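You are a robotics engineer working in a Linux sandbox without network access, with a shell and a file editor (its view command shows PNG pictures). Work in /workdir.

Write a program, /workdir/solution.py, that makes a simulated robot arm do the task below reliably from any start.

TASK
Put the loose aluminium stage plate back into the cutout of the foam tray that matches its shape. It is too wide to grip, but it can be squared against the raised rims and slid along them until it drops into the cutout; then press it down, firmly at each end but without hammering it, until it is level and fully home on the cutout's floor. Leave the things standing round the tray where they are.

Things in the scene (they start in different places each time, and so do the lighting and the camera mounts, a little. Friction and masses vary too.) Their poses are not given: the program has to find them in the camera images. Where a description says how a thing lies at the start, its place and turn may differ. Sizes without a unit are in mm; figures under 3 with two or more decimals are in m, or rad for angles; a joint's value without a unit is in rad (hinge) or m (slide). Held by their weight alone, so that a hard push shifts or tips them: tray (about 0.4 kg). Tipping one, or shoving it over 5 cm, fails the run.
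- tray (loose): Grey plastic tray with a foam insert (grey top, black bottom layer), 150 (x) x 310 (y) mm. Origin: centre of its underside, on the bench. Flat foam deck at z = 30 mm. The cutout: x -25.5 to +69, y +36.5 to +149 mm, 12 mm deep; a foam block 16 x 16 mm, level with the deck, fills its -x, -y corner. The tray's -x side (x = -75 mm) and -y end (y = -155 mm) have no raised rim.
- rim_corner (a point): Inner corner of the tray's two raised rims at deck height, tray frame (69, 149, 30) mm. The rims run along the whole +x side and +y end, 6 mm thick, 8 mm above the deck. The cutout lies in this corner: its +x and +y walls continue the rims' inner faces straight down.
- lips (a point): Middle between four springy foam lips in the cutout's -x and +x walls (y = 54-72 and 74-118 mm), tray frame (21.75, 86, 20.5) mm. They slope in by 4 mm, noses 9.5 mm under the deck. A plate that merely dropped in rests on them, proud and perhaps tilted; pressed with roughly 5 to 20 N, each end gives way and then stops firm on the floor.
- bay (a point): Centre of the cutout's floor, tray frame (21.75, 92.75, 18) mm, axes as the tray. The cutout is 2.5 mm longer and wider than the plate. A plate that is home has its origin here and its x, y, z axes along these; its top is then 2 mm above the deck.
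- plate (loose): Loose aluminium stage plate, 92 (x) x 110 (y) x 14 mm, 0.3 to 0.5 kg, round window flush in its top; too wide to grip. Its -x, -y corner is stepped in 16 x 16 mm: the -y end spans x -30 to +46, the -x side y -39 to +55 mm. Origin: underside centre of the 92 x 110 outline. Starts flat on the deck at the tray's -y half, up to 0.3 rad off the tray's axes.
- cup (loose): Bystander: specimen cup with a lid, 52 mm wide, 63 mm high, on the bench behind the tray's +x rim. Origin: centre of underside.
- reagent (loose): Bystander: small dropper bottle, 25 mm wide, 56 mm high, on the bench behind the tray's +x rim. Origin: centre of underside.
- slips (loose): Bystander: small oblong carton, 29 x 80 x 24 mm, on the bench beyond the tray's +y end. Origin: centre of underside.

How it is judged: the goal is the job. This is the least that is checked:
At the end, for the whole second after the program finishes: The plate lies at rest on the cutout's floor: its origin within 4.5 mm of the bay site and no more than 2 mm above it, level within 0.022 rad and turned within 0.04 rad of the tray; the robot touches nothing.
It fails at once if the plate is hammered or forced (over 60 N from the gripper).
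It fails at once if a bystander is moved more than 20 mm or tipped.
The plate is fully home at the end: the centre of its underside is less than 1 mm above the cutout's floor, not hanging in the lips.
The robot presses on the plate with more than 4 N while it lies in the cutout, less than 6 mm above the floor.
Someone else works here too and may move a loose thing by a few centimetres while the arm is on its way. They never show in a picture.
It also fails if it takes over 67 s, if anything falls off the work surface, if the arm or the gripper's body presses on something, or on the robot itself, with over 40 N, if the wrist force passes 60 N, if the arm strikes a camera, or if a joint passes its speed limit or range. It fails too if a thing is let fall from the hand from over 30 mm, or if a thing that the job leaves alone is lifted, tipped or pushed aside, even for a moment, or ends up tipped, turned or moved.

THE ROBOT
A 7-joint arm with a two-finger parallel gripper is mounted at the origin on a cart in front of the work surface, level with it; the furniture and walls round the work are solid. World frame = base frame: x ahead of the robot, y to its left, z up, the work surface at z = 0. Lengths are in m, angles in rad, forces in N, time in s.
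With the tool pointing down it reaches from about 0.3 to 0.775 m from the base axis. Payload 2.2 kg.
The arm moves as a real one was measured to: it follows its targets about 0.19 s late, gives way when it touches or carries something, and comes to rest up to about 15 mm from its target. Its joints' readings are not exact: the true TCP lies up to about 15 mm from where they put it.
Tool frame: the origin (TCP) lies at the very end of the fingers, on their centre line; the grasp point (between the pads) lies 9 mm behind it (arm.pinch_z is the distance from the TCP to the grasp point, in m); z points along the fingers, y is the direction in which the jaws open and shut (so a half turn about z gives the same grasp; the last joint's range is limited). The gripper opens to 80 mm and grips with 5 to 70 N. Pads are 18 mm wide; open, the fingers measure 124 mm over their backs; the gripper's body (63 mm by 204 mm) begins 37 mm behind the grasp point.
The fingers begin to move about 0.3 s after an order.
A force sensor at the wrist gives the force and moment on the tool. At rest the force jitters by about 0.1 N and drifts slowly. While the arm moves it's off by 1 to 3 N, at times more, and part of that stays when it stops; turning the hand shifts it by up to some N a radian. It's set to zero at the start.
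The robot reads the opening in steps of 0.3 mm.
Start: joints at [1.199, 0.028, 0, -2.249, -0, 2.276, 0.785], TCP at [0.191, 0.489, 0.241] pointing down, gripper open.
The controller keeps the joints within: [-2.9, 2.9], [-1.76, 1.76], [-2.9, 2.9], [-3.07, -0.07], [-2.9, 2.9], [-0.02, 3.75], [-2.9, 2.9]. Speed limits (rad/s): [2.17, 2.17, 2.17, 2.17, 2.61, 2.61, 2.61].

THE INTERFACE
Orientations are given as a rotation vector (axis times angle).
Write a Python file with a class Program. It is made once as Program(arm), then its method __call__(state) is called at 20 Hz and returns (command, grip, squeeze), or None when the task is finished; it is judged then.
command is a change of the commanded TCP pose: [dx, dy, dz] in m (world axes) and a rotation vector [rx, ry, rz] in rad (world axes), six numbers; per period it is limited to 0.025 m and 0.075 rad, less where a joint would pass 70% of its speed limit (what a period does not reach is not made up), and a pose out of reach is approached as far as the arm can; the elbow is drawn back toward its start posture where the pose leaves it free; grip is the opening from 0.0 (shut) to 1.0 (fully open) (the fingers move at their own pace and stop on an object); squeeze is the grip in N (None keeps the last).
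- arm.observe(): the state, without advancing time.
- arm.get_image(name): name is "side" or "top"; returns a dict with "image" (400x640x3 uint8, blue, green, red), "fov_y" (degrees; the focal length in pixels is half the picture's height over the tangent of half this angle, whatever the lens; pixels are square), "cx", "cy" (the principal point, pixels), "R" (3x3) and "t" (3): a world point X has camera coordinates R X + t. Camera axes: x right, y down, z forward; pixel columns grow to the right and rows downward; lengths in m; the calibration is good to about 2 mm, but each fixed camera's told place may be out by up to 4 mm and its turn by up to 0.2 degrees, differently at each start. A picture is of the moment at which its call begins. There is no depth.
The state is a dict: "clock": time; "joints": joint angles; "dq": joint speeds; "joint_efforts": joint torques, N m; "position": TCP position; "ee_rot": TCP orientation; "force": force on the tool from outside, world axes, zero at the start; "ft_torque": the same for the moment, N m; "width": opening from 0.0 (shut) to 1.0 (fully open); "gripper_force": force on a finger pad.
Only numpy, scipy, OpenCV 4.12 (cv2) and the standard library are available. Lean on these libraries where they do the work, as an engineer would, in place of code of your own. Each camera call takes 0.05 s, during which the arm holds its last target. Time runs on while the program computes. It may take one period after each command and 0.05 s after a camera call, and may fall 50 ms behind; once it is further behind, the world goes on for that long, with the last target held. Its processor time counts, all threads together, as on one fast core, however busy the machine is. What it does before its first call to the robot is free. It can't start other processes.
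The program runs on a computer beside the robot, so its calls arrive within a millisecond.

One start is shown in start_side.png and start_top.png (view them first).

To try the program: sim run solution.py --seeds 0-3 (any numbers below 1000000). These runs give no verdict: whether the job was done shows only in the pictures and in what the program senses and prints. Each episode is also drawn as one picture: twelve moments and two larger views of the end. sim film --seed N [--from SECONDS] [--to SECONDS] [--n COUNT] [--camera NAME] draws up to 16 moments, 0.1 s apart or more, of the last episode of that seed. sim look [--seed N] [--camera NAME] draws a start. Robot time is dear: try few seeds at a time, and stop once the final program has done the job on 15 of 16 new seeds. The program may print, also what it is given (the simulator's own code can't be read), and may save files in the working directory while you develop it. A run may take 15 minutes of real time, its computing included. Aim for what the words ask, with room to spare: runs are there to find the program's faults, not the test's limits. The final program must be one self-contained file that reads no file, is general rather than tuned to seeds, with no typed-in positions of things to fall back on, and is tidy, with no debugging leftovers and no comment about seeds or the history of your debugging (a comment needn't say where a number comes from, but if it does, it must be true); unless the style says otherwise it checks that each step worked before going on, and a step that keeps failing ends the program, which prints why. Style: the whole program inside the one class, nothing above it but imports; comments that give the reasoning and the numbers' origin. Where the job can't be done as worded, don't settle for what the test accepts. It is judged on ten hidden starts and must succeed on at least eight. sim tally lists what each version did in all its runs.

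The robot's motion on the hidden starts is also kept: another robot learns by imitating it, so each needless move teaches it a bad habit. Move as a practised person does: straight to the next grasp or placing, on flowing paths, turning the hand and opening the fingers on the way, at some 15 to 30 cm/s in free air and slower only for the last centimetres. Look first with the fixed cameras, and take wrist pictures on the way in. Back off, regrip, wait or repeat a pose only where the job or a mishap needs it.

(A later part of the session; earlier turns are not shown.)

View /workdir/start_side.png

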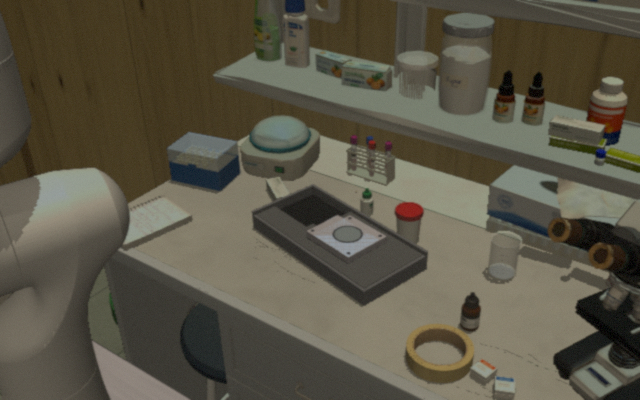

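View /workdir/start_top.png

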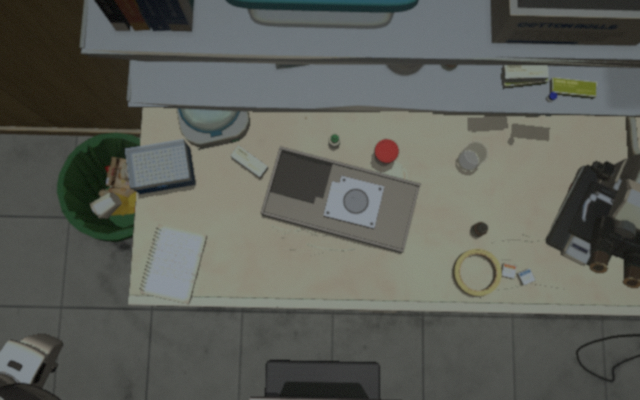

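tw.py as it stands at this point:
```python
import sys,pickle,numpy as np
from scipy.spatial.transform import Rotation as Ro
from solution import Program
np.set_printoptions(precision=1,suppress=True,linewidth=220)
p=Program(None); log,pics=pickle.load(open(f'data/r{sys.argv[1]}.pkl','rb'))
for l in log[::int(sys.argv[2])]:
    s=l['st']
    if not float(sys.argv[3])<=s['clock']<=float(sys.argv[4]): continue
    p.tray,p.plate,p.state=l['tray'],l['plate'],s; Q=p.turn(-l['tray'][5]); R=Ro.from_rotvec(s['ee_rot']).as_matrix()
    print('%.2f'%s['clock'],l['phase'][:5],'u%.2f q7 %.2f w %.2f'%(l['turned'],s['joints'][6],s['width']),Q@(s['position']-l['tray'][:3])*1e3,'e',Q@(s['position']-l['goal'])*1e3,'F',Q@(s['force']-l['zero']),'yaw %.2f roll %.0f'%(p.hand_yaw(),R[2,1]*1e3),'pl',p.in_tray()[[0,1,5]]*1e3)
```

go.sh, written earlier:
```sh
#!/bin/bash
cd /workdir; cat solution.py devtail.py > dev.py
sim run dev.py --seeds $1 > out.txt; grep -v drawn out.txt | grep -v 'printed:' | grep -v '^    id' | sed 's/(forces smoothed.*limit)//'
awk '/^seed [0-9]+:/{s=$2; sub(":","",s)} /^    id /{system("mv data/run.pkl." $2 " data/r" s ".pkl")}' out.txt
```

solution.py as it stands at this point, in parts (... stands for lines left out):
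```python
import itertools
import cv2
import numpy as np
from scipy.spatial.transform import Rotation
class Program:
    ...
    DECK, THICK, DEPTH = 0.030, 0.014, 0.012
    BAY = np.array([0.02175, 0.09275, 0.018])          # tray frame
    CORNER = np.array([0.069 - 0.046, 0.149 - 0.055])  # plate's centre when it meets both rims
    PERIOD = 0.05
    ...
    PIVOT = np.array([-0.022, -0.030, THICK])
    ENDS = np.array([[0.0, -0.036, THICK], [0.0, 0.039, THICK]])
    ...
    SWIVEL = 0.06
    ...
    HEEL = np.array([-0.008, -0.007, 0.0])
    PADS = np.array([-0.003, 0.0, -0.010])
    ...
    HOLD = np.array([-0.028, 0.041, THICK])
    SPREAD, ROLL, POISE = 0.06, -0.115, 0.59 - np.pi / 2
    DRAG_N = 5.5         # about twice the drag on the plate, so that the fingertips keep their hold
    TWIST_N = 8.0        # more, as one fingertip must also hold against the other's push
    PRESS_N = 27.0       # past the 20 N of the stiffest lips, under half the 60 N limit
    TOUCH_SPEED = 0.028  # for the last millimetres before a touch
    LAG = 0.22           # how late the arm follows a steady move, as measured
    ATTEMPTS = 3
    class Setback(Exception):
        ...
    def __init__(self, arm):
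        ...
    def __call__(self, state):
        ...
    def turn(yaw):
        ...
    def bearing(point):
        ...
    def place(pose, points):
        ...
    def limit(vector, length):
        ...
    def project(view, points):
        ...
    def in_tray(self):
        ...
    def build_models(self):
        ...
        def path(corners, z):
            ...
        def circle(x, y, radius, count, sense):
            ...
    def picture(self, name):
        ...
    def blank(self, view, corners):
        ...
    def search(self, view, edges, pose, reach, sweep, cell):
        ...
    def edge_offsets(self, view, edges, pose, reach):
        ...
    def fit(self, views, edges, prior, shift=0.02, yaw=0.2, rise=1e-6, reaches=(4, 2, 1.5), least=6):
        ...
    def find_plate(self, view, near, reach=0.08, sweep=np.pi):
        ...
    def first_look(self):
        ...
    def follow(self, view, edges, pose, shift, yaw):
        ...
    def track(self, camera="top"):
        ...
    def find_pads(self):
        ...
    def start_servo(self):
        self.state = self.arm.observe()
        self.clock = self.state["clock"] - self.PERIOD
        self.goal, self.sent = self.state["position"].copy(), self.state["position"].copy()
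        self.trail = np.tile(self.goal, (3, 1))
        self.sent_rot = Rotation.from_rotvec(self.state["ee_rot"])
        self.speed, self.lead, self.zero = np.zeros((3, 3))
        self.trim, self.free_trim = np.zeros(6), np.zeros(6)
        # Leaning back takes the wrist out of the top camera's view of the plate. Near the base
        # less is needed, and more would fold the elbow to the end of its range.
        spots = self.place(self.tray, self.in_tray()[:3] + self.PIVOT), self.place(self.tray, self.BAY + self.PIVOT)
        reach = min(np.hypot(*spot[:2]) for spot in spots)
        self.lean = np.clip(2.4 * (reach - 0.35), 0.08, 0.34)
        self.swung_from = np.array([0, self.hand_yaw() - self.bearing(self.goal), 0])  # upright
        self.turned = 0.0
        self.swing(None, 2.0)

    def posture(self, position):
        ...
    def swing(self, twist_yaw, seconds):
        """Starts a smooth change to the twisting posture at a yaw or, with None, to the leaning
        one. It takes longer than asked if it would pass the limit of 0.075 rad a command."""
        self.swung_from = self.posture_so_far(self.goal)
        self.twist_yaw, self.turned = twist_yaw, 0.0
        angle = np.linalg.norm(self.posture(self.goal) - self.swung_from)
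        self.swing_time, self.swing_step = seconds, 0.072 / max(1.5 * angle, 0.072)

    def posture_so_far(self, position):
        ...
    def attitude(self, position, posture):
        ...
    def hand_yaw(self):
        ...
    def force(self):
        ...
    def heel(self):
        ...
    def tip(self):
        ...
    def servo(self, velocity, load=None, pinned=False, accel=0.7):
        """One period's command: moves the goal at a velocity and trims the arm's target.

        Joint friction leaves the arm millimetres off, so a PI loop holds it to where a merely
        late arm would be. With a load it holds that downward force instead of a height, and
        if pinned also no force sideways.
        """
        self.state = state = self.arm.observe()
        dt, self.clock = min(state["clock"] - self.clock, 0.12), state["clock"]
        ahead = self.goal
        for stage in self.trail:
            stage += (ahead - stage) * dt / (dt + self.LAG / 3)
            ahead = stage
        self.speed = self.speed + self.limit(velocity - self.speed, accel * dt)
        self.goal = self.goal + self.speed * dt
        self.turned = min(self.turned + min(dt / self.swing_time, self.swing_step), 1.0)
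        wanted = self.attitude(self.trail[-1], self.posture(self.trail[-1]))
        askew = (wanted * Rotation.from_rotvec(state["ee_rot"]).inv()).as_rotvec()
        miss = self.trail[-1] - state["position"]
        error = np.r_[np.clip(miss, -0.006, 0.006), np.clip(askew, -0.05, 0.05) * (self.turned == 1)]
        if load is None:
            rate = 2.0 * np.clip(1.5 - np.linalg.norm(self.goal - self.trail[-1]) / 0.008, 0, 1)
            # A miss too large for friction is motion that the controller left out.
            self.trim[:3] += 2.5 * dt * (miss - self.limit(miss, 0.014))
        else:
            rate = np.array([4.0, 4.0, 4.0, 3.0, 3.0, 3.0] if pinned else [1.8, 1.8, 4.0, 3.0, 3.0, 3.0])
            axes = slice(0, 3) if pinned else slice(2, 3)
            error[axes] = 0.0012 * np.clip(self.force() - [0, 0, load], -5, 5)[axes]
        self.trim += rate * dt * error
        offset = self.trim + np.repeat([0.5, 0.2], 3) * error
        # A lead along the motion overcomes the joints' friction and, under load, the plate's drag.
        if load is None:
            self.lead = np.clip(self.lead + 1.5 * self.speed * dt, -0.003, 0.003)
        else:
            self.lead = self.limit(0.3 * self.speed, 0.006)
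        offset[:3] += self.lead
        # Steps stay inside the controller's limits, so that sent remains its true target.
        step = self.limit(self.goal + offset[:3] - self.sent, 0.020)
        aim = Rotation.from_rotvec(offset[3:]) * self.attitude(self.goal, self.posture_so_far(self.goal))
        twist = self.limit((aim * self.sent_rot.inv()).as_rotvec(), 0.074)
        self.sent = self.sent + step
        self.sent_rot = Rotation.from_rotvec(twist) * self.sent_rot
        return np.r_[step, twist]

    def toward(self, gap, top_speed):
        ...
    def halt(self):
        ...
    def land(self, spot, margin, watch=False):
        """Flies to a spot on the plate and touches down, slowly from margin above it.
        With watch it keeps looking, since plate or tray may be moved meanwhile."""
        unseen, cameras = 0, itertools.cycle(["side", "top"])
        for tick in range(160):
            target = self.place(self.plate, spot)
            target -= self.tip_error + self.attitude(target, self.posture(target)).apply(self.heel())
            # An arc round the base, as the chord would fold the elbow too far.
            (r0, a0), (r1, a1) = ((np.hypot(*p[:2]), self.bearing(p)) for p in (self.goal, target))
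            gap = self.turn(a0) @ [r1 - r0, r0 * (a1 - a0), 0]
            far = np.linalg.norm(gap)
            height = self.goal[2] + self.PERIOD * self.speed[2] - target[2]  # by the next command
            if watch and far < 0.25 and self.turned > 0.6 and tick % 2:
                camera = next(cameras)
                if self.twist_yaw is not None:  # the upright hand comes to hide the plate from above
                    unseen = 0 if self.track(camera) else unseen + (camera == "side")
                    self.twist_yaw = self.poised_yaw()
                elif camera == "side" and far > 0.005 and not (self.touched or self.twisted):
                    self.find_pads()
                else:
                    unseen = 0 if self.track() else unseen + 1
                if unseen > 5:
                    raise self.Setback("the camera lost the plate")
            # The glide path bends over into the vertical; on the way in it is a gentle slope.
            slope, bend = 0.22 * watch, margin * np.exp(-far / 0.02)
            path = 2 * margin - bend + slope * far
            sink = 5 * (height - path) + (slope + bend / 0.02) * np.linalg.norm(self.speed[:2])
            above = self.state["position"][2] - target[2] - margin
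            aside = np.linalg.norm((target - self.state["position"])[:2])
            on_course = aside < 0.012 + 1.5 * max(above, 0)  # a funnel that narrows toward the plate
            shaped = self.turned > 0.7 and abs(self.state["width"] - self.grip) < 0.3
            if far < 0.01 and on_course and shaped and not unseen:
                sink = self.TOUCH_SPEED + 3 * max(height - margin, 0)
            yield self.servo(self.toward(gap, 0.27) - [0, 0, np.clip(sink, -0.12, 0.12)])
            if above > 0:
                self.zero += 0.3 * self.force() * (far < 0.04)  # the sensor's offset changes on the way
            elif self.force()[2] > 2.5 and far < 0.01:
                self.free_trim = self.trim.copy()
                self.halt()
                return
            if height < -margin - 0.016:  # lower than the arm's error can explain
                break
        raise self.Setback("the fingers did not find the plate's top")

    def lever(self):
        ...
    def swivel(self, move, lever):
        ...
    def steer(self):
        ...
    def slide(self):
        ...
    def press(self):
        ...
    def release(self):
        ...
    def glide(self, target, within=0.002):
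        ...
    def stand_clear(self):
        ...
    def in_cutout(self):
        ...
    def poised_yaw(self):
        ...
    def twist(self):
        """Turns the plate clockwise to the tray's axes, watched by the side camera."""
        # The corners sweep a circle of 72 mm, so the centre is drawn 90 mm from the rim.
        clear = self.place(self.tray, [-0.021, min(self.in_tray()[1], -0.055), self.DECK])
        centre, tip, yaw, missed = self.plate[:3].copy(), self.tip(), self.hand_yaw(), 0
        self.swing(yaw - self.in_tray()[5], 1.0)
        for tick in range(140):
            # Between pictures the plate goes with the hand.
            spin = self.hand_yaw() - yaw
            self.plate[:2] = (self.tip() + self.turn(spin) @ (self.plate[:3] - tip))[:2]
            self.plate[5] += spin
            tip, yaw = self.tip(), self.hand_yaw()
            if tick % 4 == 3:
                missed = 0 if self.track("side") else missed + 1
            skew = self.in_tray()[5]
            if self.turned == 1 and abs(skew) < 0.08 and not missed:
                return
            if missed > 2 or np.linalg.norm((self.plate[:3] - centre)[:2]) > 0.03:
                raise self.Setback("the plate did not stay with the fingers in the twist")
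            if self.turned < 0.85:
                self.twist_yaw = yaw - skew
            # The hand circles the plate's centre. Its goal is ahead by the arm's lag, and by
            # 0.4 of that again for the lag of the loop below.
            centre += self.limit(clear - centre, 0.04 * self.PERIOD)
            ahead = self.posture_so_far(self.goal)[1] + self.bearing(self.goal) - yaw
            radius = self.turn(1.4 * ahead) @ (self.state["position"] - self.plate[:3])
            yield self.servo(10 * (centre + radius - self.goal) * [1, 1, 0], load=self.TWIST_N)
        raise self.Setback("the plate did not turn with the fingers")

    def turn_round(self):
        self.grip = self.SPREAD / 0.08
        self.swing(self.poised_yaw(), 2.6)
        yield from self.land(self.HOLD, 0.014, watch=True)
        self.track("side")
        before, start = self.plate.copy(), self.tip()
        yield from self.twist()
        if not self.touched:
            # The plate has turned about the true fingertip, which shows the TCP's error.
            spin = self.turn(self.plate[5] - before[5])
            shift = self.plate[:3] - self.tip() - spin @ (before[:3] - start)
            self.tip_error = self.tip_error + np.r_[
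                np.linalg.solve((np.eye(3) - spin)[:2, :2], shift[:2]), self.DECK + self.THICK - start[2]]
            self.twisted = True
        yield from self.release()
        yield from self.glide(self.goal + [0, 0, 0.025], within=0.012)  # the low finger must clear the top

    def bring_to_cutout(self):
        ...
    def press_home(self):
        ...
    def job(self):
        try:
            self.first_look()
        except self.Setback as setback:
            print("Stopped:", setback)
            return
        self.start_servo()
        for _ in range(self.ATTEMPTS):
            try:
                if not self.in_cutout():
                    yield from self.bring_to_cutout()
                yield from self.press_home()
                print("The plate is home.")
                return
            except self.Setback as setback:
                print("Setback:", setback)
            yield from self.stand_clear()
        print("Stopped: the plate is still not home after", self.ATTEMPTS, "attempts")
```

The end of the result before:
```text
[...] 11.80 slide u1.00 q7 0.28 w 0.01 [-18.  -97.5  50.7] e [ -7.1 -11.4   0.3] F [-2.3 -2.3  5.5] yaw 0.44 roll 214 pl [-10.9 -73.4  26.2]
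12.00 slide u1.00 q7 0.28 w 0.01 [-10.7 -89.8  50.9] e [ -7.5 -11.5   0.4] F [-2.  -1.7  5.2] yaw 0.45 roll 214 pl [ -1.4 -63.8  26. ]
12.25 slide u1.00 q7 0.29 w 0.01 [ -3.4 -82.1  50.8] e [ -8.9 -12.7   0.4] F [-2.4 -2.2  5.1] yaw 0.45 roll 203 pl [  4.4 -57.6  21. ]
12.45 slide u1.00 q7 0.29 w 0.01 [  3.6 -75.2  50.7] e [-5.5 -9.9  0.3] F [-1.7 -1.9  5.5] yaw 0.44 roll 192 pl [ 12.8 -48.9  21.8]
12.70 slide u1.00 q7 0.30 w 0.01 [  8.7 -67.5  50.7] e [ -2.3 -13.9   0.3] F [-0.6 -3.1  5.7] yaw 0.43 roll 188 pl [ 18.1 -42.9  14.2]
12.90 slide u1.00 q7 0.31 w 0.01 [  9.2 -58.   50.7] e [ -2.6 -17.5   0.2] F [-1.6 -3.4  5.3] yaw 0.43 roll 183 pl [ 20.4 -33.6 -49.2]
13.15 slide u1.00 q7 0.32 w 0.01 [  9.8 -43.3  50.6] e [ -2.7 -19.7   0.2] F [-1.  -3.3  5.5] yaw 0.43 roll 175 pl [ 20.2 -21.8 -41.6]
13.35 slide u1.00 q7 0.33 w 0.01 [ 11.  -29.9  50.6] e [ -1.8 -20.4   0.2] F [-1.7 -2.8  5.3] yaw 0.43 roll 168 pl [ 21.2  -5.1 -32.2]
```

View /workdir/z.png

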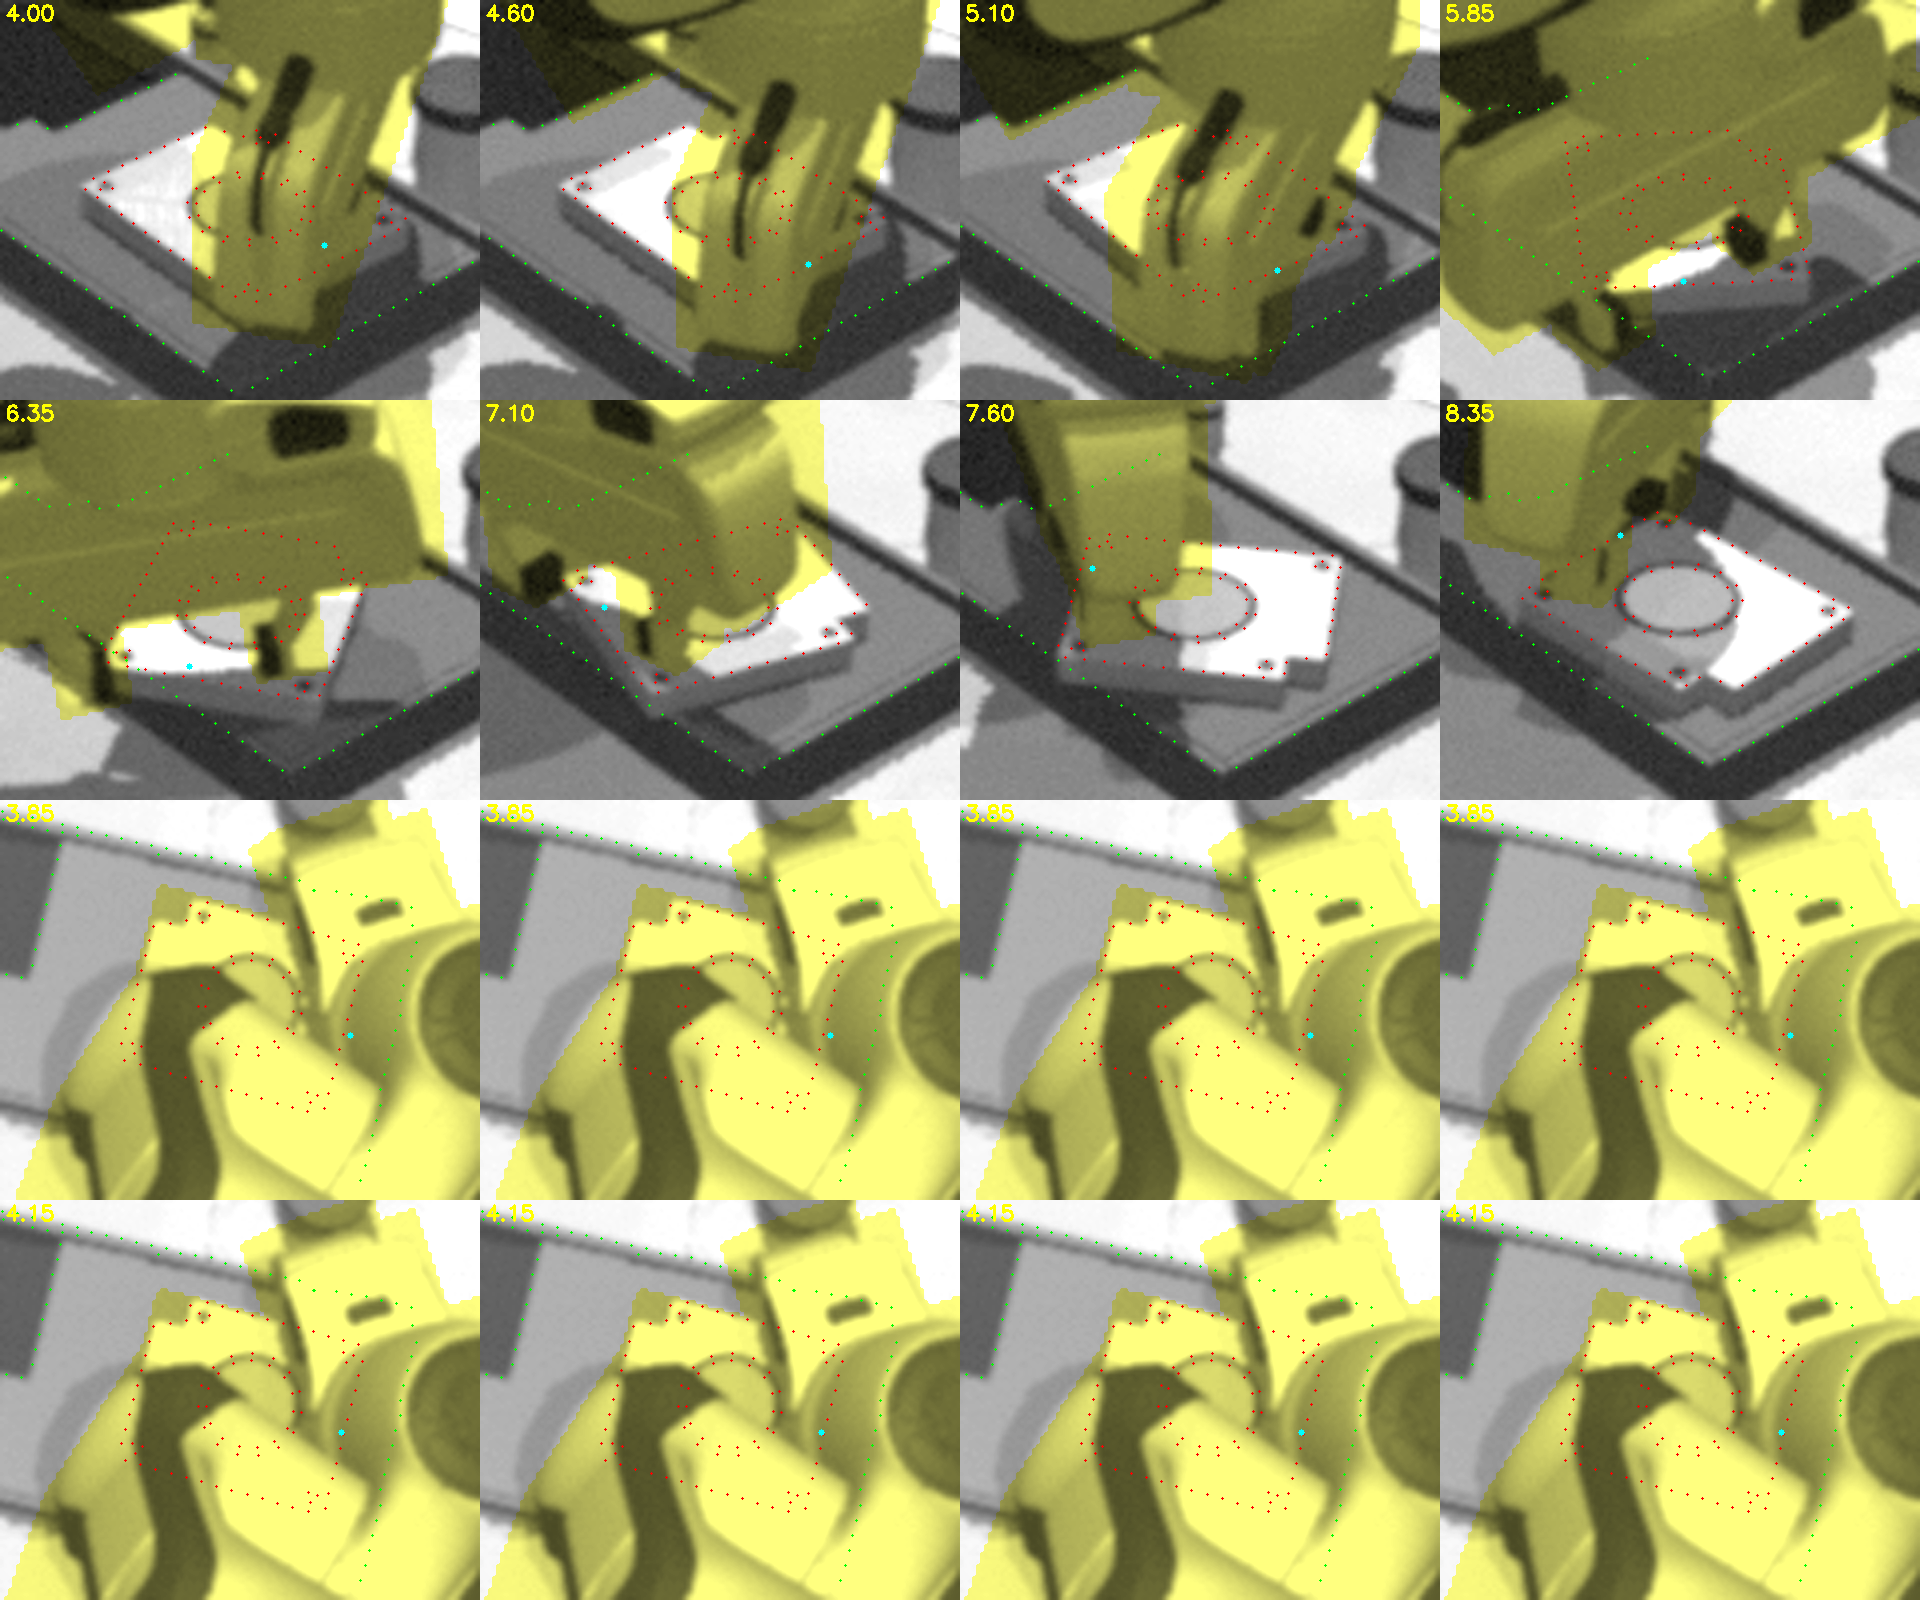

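```bash
cd /workdir && python3 - <<'E'
s=open('solution.py').read()
def rep(a,b):
    global s
    assert s.count(a)==1,a
    s=s.replace(a,b)
def between(a,b,new):
    global s
    i=s.index(a); j=s.index(b,i); s=s[:i]+new+s[j:]
rep("        self.swing_time, self.swing_step = seconds, 0.072 / max(1.5 * angle, 0.072)\n",
    "        self.swing_time = max(seconds, 1.5 * angle / 0.072 * self.PERIOD)\n")
rep("min(self.turned + min(dt / self.swing_time, self.swing_step), 1.0)","min(self.turned + self.PERIOD / self.swing_time, 1.0)")
rep("""        spots = self.place(self.tray, self.in_tray()[:3] + self.PIVOT), self.place(self.tray, self.BAY + self.PIVOT)
        reach = min(np.hypot(*spot[:2]) for spot in spots)
""","""        spots = self.place(self.tray, np.array([self.in_tray()[:3], self.BAY]) + self.PIVOT)
        reach = np.linalg.norm(spots[:, :2], axis=1).min()
""")
rep("""        unseen, cameras = 0, itertools.cycle(["side", "top"])
""","""        unseen, cameras = 0, itertools.cycle(["side", "top"])
        ceiling = max(self.tip()[2] - self.place(self.plate, spot)[2], 2 * margin)
""")
rep("path = 2 * margin - bend + slope * far","path = min(2 * margin - bend + slope * far, ceiling)")
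rep("""            yield self.servo(self.toward(gap, 0.27) - [0, 0, np.clip(sink, -0.12, 0.12)])
""","""            # No faster than to arrive as the hand has turned.
            pace = min(0.27, (far + 0.01) / max((0.7 - self.turned) * self.swing_time, 0.01))
            yield self.servo(self.toward(gap, pace) - [0, 0, np.clip(sink, -0.12, 0.12)])
""")
between("            if self.turned == 1 and abs(skew)","            if self.turned < 0.85",'''            if self.turned == 1 and abs(yaw - self.twist_yaw) < 0.08:
                if missed or abs(skew) > 0.3:
                    break
                return
            # The hand hides most of the plate for about a second on its way round.
            if missed > 6 or np.linalg.norm((self.plate[:3] - centre)[:2]) > 0.03:
                break
''')
rep("""        self.track("side")
        before,""","""        before,""")
between("        for _ in range(self.ATTEMPTS)","                if not self.in_cutout()",'''        for attempt in range(self.ATTEMPTS):
            try:
                if attempt:
                    self.plate = self.find_plate(self.picture("top"), self.plate)
''')
open('solution.py','w').write(s)
E
./go.sh 227,237,220 | cut -c1-300; python3 tw.py 227 3 3.5 12
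```

```text
seed 227: ran (24.21 s, 0.16 s of it while the program computed)
  peaks : {'wrist_N': 27.86, 'joint_speed': 0.64}
    search at 3.16 plate
    search at 3.46 plate
    search at 3.76 plate
    search at 4.06 plate
    search at 5.61 plate
    search at 5.86 plate
    search at 6.11 plate
    search at 6.36 plate
    search at 6.61 plate
    search at 6.86 plate
    search at 7.11 plate
    search at 7.36 plate
    The plate is home.
    VERDICT [ 0.1  0.7 -1.  -3.7  2.3 -0.5] 0.97 t 20.8 sidetray [-0.3  0.4  1.5]
    tray0 [481.2 -29.3 -67. ] plate shift [ 0.3 -0.3  5.1] moved [ 0.2  0.1 -0.7] end [21.8 93.4 -0.5] tiperr [-10.5   3.1  -2.6] 0.0 maxtrim [1.7 4.9 2.8] depth [12.8 12.8] final [0.] q4 -2.67
seed 237: ran (25.8 s, 0.2 s of it while the program computed)
  peaks : {'wrist_N': 28.03, 'joint_speed': 0.69}
    search at 3.25 plate
    search at 3.55 plate
    search at 3.85 plate
    search at 5.50 plate
    search at 5.75 plate
    search at 6.00 plate
    search at 6.25 plate
    search at 6.50 plate
    search at 6.75 plate
    search at 7.00 plate
    Setback: the plate did not turn with the fingers
    search at 8.85 plate
    search at 8.95 plate
    search at 9.05 plate
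    search at 9.10 plate
    The plate is home.
    VERDICT [ 0.3  0.8 -0.3 -2.  -1.9 -5.4] 0.98 t 22.5 sidetray [-0.7  0.1 -0.6]
    tray0 [485.9 -35.3 142.1] plate shift [ 0.3 -0.1  5.7] moved [ 0.4  0.3 -4.2] end [22.  93.5 -5.4] tiperr [ 0.   0.  -2.9] 0.0 maxtrim [ 4.2 33.2 12.7] depth [13.4 13.5] final [0.] q4 -2.70
seed 220: ran (27.98 s, 0.23 s of it while the program computed)
  peaks : {'wrist_N': 29.01, 'joint_speed': 0.67}
    search at 3.13 plate
    search at 3.43 plate
    search at 3.73 plate
    search at 5.28 plate
    search at 5.53 plate
    search at 5.78 plate
    search at 6.03 plate
    search at 6.28 plate
    search at 6.53 plate
    search at 6.78 plate
    Setback: the plate did not turn with the fingers
    search at 8.93 plate
    The plate is home.
    VERDICT [ 0.3 -0.4 -0.4 -5.5  6.1 -1.5] 0.99 t 24.7 sidetray [0.  0.7 0.1]
    tray0 [470.5 -41.2 207.5] plate shift [ 0.4 -0.2  0.9] moved [ 1.1  1.1 -5.5] end [22.  92.4 -1.5] tiperr [-0.5  3.5 -2.8] 0.0 maxtrim [2.  9.3 2.1] depth [13.4 13.6] final [0.] q4 -2.67
3 run
3.51 land u1.00 q7 -2.13 w 0.75 [  9.1 -94.   66.7] e [-3.8  6.3 12.3] F [-0.3 -0.4 -0.6] yaw 2.36 roll 104 pl [  -5.7  -46.2 3412.8]
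3.71 land u1.00 q7 -2.15 w 0.75 [  6.2 -98.6  57. ] e [-6.6  2.3  8.2] F [-0.3  0.4 -0. ] yaw 2.36 roll 103 pl [  -5.5  -46.4 3406.2]
3.96 land u1.00 q7 -2.15 w 0.75 [  7.4 -95.1  51. ] e [-5.2  6.   9.2] F [0.4 0.8 0.3] yaw 2.36 roll 106 pl [  -5.6  -46.5 3410.7]
4.16 land u1.00 q7 -2.16 w 0.75 [  7.7 -99.3  45.3] e [-5.   1.9  9.1] F [0.3 0.3 0.1] yaw 2.36 roll 106 pl [  -5.6  -46.5 3410.2]
4.31 twist u0.04 q7 -2.16 w 0.75 [   9.1 -100.2   43.7] e [ 5.4  2.1 -0. ] F [-2.   1.3  7.2] yaw 2.36 roll 110 pl [  -4.4  -46.6 3411.7]
4.51 twist u0.08 q7 -2.17 w 0.75 [   9.1 -101.4   43.4] e [13.7  4.2 -0.3] F [0.5 2.8 7. ] yaw 2.35 roll 117 pl [  -4.   -48.  3406.7]
4.71 twist u0.13 q7 -2.15 w 0.75 [   6.5 -105.    43.1] e [22.3  4.3 -0.7] F [2.3 3.2 9.2] yaw 2.31 roll 126 pl [  -4.3  -51.2 3362.6]
4.91 twist u0.17 q7 -2.10 w 0.75 [  -3.3 -110.1   43. ] e [20.9 -1.1 -0.7] F [1.8 1.8 8.5] yaw 2.23 roll 129 pl [  -7.6  -55.4 3288.3]
5.06 twist u0.21 q7 -2.04 w 0.75 [ -11.3 -111.2   42.9] e [17.7 -2.7 -0.8] F [2.2 1.  7.9] yaw 2.15 roll 131 pl [ -12.8  -57.1 3180. ]
5.26 twist u0.25 q7 -1.92 w 0.75 [ -21.1 -109.8   42.8] e [14.  -5.  -0.9] F [ 2.4 -0.5  8.2] yaw 2.01 roll 136 pl [ -16.8  -58.2 3055.3]
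5.46 twist u0.30 q7 -1.78 w 0.75 [ -29.3 -105.4   42.8] e [11.2 -6.  -0.9] F [ 1.4 -1.1  8.9] yaw 1.85 roll 139 pl [ -20.3  -57.8 2963.3]
5.66 twist u0.34 q7 -1.60 w 0.75 [-37.1 -99.8  42.9] e [11.2 -7.2 -0.8] F [1.3 0.8 8.8] yaw 1.68 roll 137 pl [ -21.6  -56.8 2849.9]
5.81 twist u0.38 q7 -1.46 w 0.75 [-42.4 -95.1  43. ] e [10.6 -6.4 -0.8] F [ 0.4 -0.3  8.6] yaw 1.54 roll 137 pl [ -20.6  -54.  2661.4]
6.01 twist u0.42 q7 -1.24 w 0.75 [-48.9 -88.4  43.1] e [10.4 -7.1 -0.6] F [1.5 0.1 7.8] yaw 1.33 roll 133 pl [ -19.2  -52.6 2453.9]
6.21 twist u0.46 q7 -0.99 w 0.75 [-55.1 -81.2  43.2] e [ 9.4 -9.5 -0.5] F [ 1.2 -0.8  7.8] yaw 1.11 roll 130 pl [ -18.2  -52.9 2232.6]
6.41 twist u0.51 q7 -0.75 w 0.75 [-61.4 -72.5  43.3] e [  5.8 -12.1  -0.4] F [ 1.2 -0.5  4.6] yaw 0.90 roll 129 pl [ -18.8  -52.4 2079.5]
6.56 twist u0.55 q7 -0.56 w 0.75 [-64.7 -64.7  43.1] e [  2.6 -11.   -0.6] F [0.9 0.1 7.2] yaw 0.74 roll 132 pl [ -20.1  -51.9 1857.2]
6.76 twist u0.59 q7 -0.30 w 0.75 [-66.  -55.6  43. ] e [ -0.  -12.1  -0.7] F [ 1.7 -0.8  7.1] yaw 0.51 roll 131 pl [ -19.6  -53.4 1627.2]
6.96 twist u0.63 q7 -0.03 w 0.75 [-65.3 -46.3  43.4] e [ -3.1 -13.   -0.3] F [ 0.6 -1.3  8.1] yaw 0.27 roll 118 pl [ -19.6  -55.  1392.2]
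7.16 twist u0.68 q7 0.22 w 0.75 [-61.6 -37.7  43.8] e [ -5.7 -13.5   0.1] F [ 2.1 -0.7  8.6] yaw 0.05 roll 105 pl [ -18.9  -55.6 1234.5]
7.31 twist u0.72 q7 0.39 w 0.75 [-57.8 -31.7  44.1] e [ -6.3 -11.6   0.4] F [ 0.5 -1.6 10. ] yaw -0.11 roll 98 pl [ -18.6  -56.6 1014.7]
7.51 twist u0.76 q7 0.62 w 0.75 [-51.9 -24.8  44.6] e [-24.3 -10.8   0.9] F [-1.  -1.8  8.7] yaw -0.32 roll 88 pl [-38.4 -63.8 821.9]
7.71 twist u0.80 q7 0.84 w 0.75 [-37.3 -18.5  45.2] e [-21.3  -8.9   1.4] F [-0.7 -0.6  6.5] yaw -0.54 roll 81 pl [-32.1 -63.  584.7]
7.91 twist u0.84 q7 1.01 w 0.75 [-21.  -14.2  45.2] e [-11.9  -5.1   1.5] F [-0.5 -0.6 10.6] yaw -0.70 roll 84 pl [-24.7 -62.1 454.6]
8.06 twist u0.89 q7 1.11 w 0.75 [-14.9 -14.   45.4] e [-9.  -3.8  1.6] F [ 0.5 -0.8  5.7] yaw -0.80 roll 85 pl [-22.1 -60.8 309.4]
8.26 twist u0.93 q7 1.23 w 0.75 [ -8.4 -13.7  45.5] e [-6.6 -3.3  1.7] F [-0.7 -0.7  8.8] yaw -0.92 roll 80 pl [-21.3 -60.5 201.7]
8.46 twist u0.97 q7 1.33 w 0.75 [ -4.  -13.7  45.4] e [-5.3 -3.3  1.7] F [-1.3 -0.6 11.5] yaw -1.02 roll 80 pl [-21.8 -60.2 109.6]
8.66 twist u1.00 q7 1.41 w 0.75 [ -1.  -13.8  45.3] e [-3.  -3.9  1.5] F [-0.9 -0.9 12.4] yaw -1.07 roll 84 pl [-21.4 -60.4  65.7]
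8.81 relea u1.00 q7 1.45 w 0.75 [ -0.4 -13.5  45.2] e [ 0.2  0.3 -1.7] F [ 0.9 -1.9  3.4] yaw -1.09 roll 91 pl [-21.3 -60.   47.6]
8.96 glide u1.00 q7 1.49 w 0.75 [ -0.2 -12.7  44.9] e [  0.4   1.1 -11.3] F [-0.  -0.4  0.4] yaw -1.10 roll 108 pl [-21.3 -60.   47.6]
9.11 land u0.03 q7 1.52 w 0.75 [  1.  -13.4  47.3] e [  1.8   1.8 -22.7] F [ 0.4  0.  -1.4] yaw -1.10 roll 116 pl [-21.3 -60.   47.6]
9.26 land u0.12 q7 1.56 w 0.75 [  3.6 -14.2  57.7] e [  6.4  11.9 -15.5] F [ 0.7 -0.1 -0. ] yaw -1.09 roll 119 pl [-21.3 -60.   47.6]
9.41 land u0.22 q7 1.57 w 0.75 [  5.1 -20.9  69.7] e [10.6 18.3 -3.6] F [1.4 0.1 0.8] yaw -1.08 roll 110 pl [-21.3 -60.   47.6]
9.56 land u0.31 q7 1.52 w 0.62 [ -0.6 -33.7  72.7] e [ 8.  18.5 -0.3] F [0.8 0.2 0.5] yaw -1.03 roll 103 pl [-21.3 -60.   47.6]
9.71 land u0.41 q7 1.41 w 0.43 [ -4.5 -47.7  70.6] e [ 7.6 17.4 -2. ] F [ 0.2 -1.1  0. ] yaw -0.92 roll 81 pl [-21.3 -60.   47.6]
9.86 land u0.50 q7 1.25 w 0.25 [ -7.1 -59.3  68.4] e [ 8.8 18.4 -3.1] F [ 0.3 -0.2 -0.2] yaw -0.76 roll 59 pl [-21.3 -60.   47.6]
10.01 land u0.59 q7 1.05 w 0.06 [-10.4 -70.5  66.9] e [ 9.3 18.1 -0.3] F [0.3 0.1 0.7] yaw -0.57 roll 45 pl [-21.3 -60.   47.6]
10.21 land u0.69 q7 0.73 w 0.01 [-16.8 -85.7  61.6] e [ 4.6  8.  -2.5] F [-0.2  0.1  0.2] yaw -0.28 roll 49 pl [-22.  -59.3  15. ]
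10.41 land u0.78 q7 0.49 w 0.01 [-20.5 -93.7  57.8] e [ 2.8 -0.2 -1.8] F [-0.1  0.3 -0.5] yaw -0.05 roll 75 pl [-22.2 -59.2   8.1]
10.66 land u0.87 q7 0.33 w 0.01 [-20.9 -91.1  57. ] e [3.1 2.3 4.5] F [-0.3  0.8  0.2] yaw 0.17 roll 107 pl [-22.4 -59.5  13.3]
10.86 land u0.97 q7 0.23 w 0.01 [-23.8 -91.8  56. ] e [0.3 1.9 9.1] F [-0.4  1.   0.5] yaw 0.30 roll 134 pl [-22.4 -59.5  14.2]
11.11 land u1.00 q7 0.17 w 0.01 [-25.7 -94.5  50.3] e [-1.6 -0.7 10.4] F [-0.2  0.5  0. ] yaw 0.38 roll 153 pl [-22.5 -59.5  13.8]
11.31 slide u1.00 q7 0.15 w 0.01 [-24.  -94.   49.6] e [-2.9 -5.1  0.4] F [-1.5 -1.   4.8] yaw 0.41 roll 164 pl [-21.1 -59.2  23.7]
11.56 slide u1.00 q7 0.15 w 0.01 [-20.1 -88.3  49.6] e [ -7.5 -10.2   0.4] F [-1.5 -1.3  5.3] yaw 0.42 roll 163 pl [-18.7 -55.5  17.2]
11.76 slide u1.00 q7 0.15 w 0.01 [-13.2 -80.6  49.7] e [ -7.4 -11.2   0.5] F [-1.8 -0.9  4.7] yaw 0.44 roll 165 pl [-10.7 -46.3  15.1]
```

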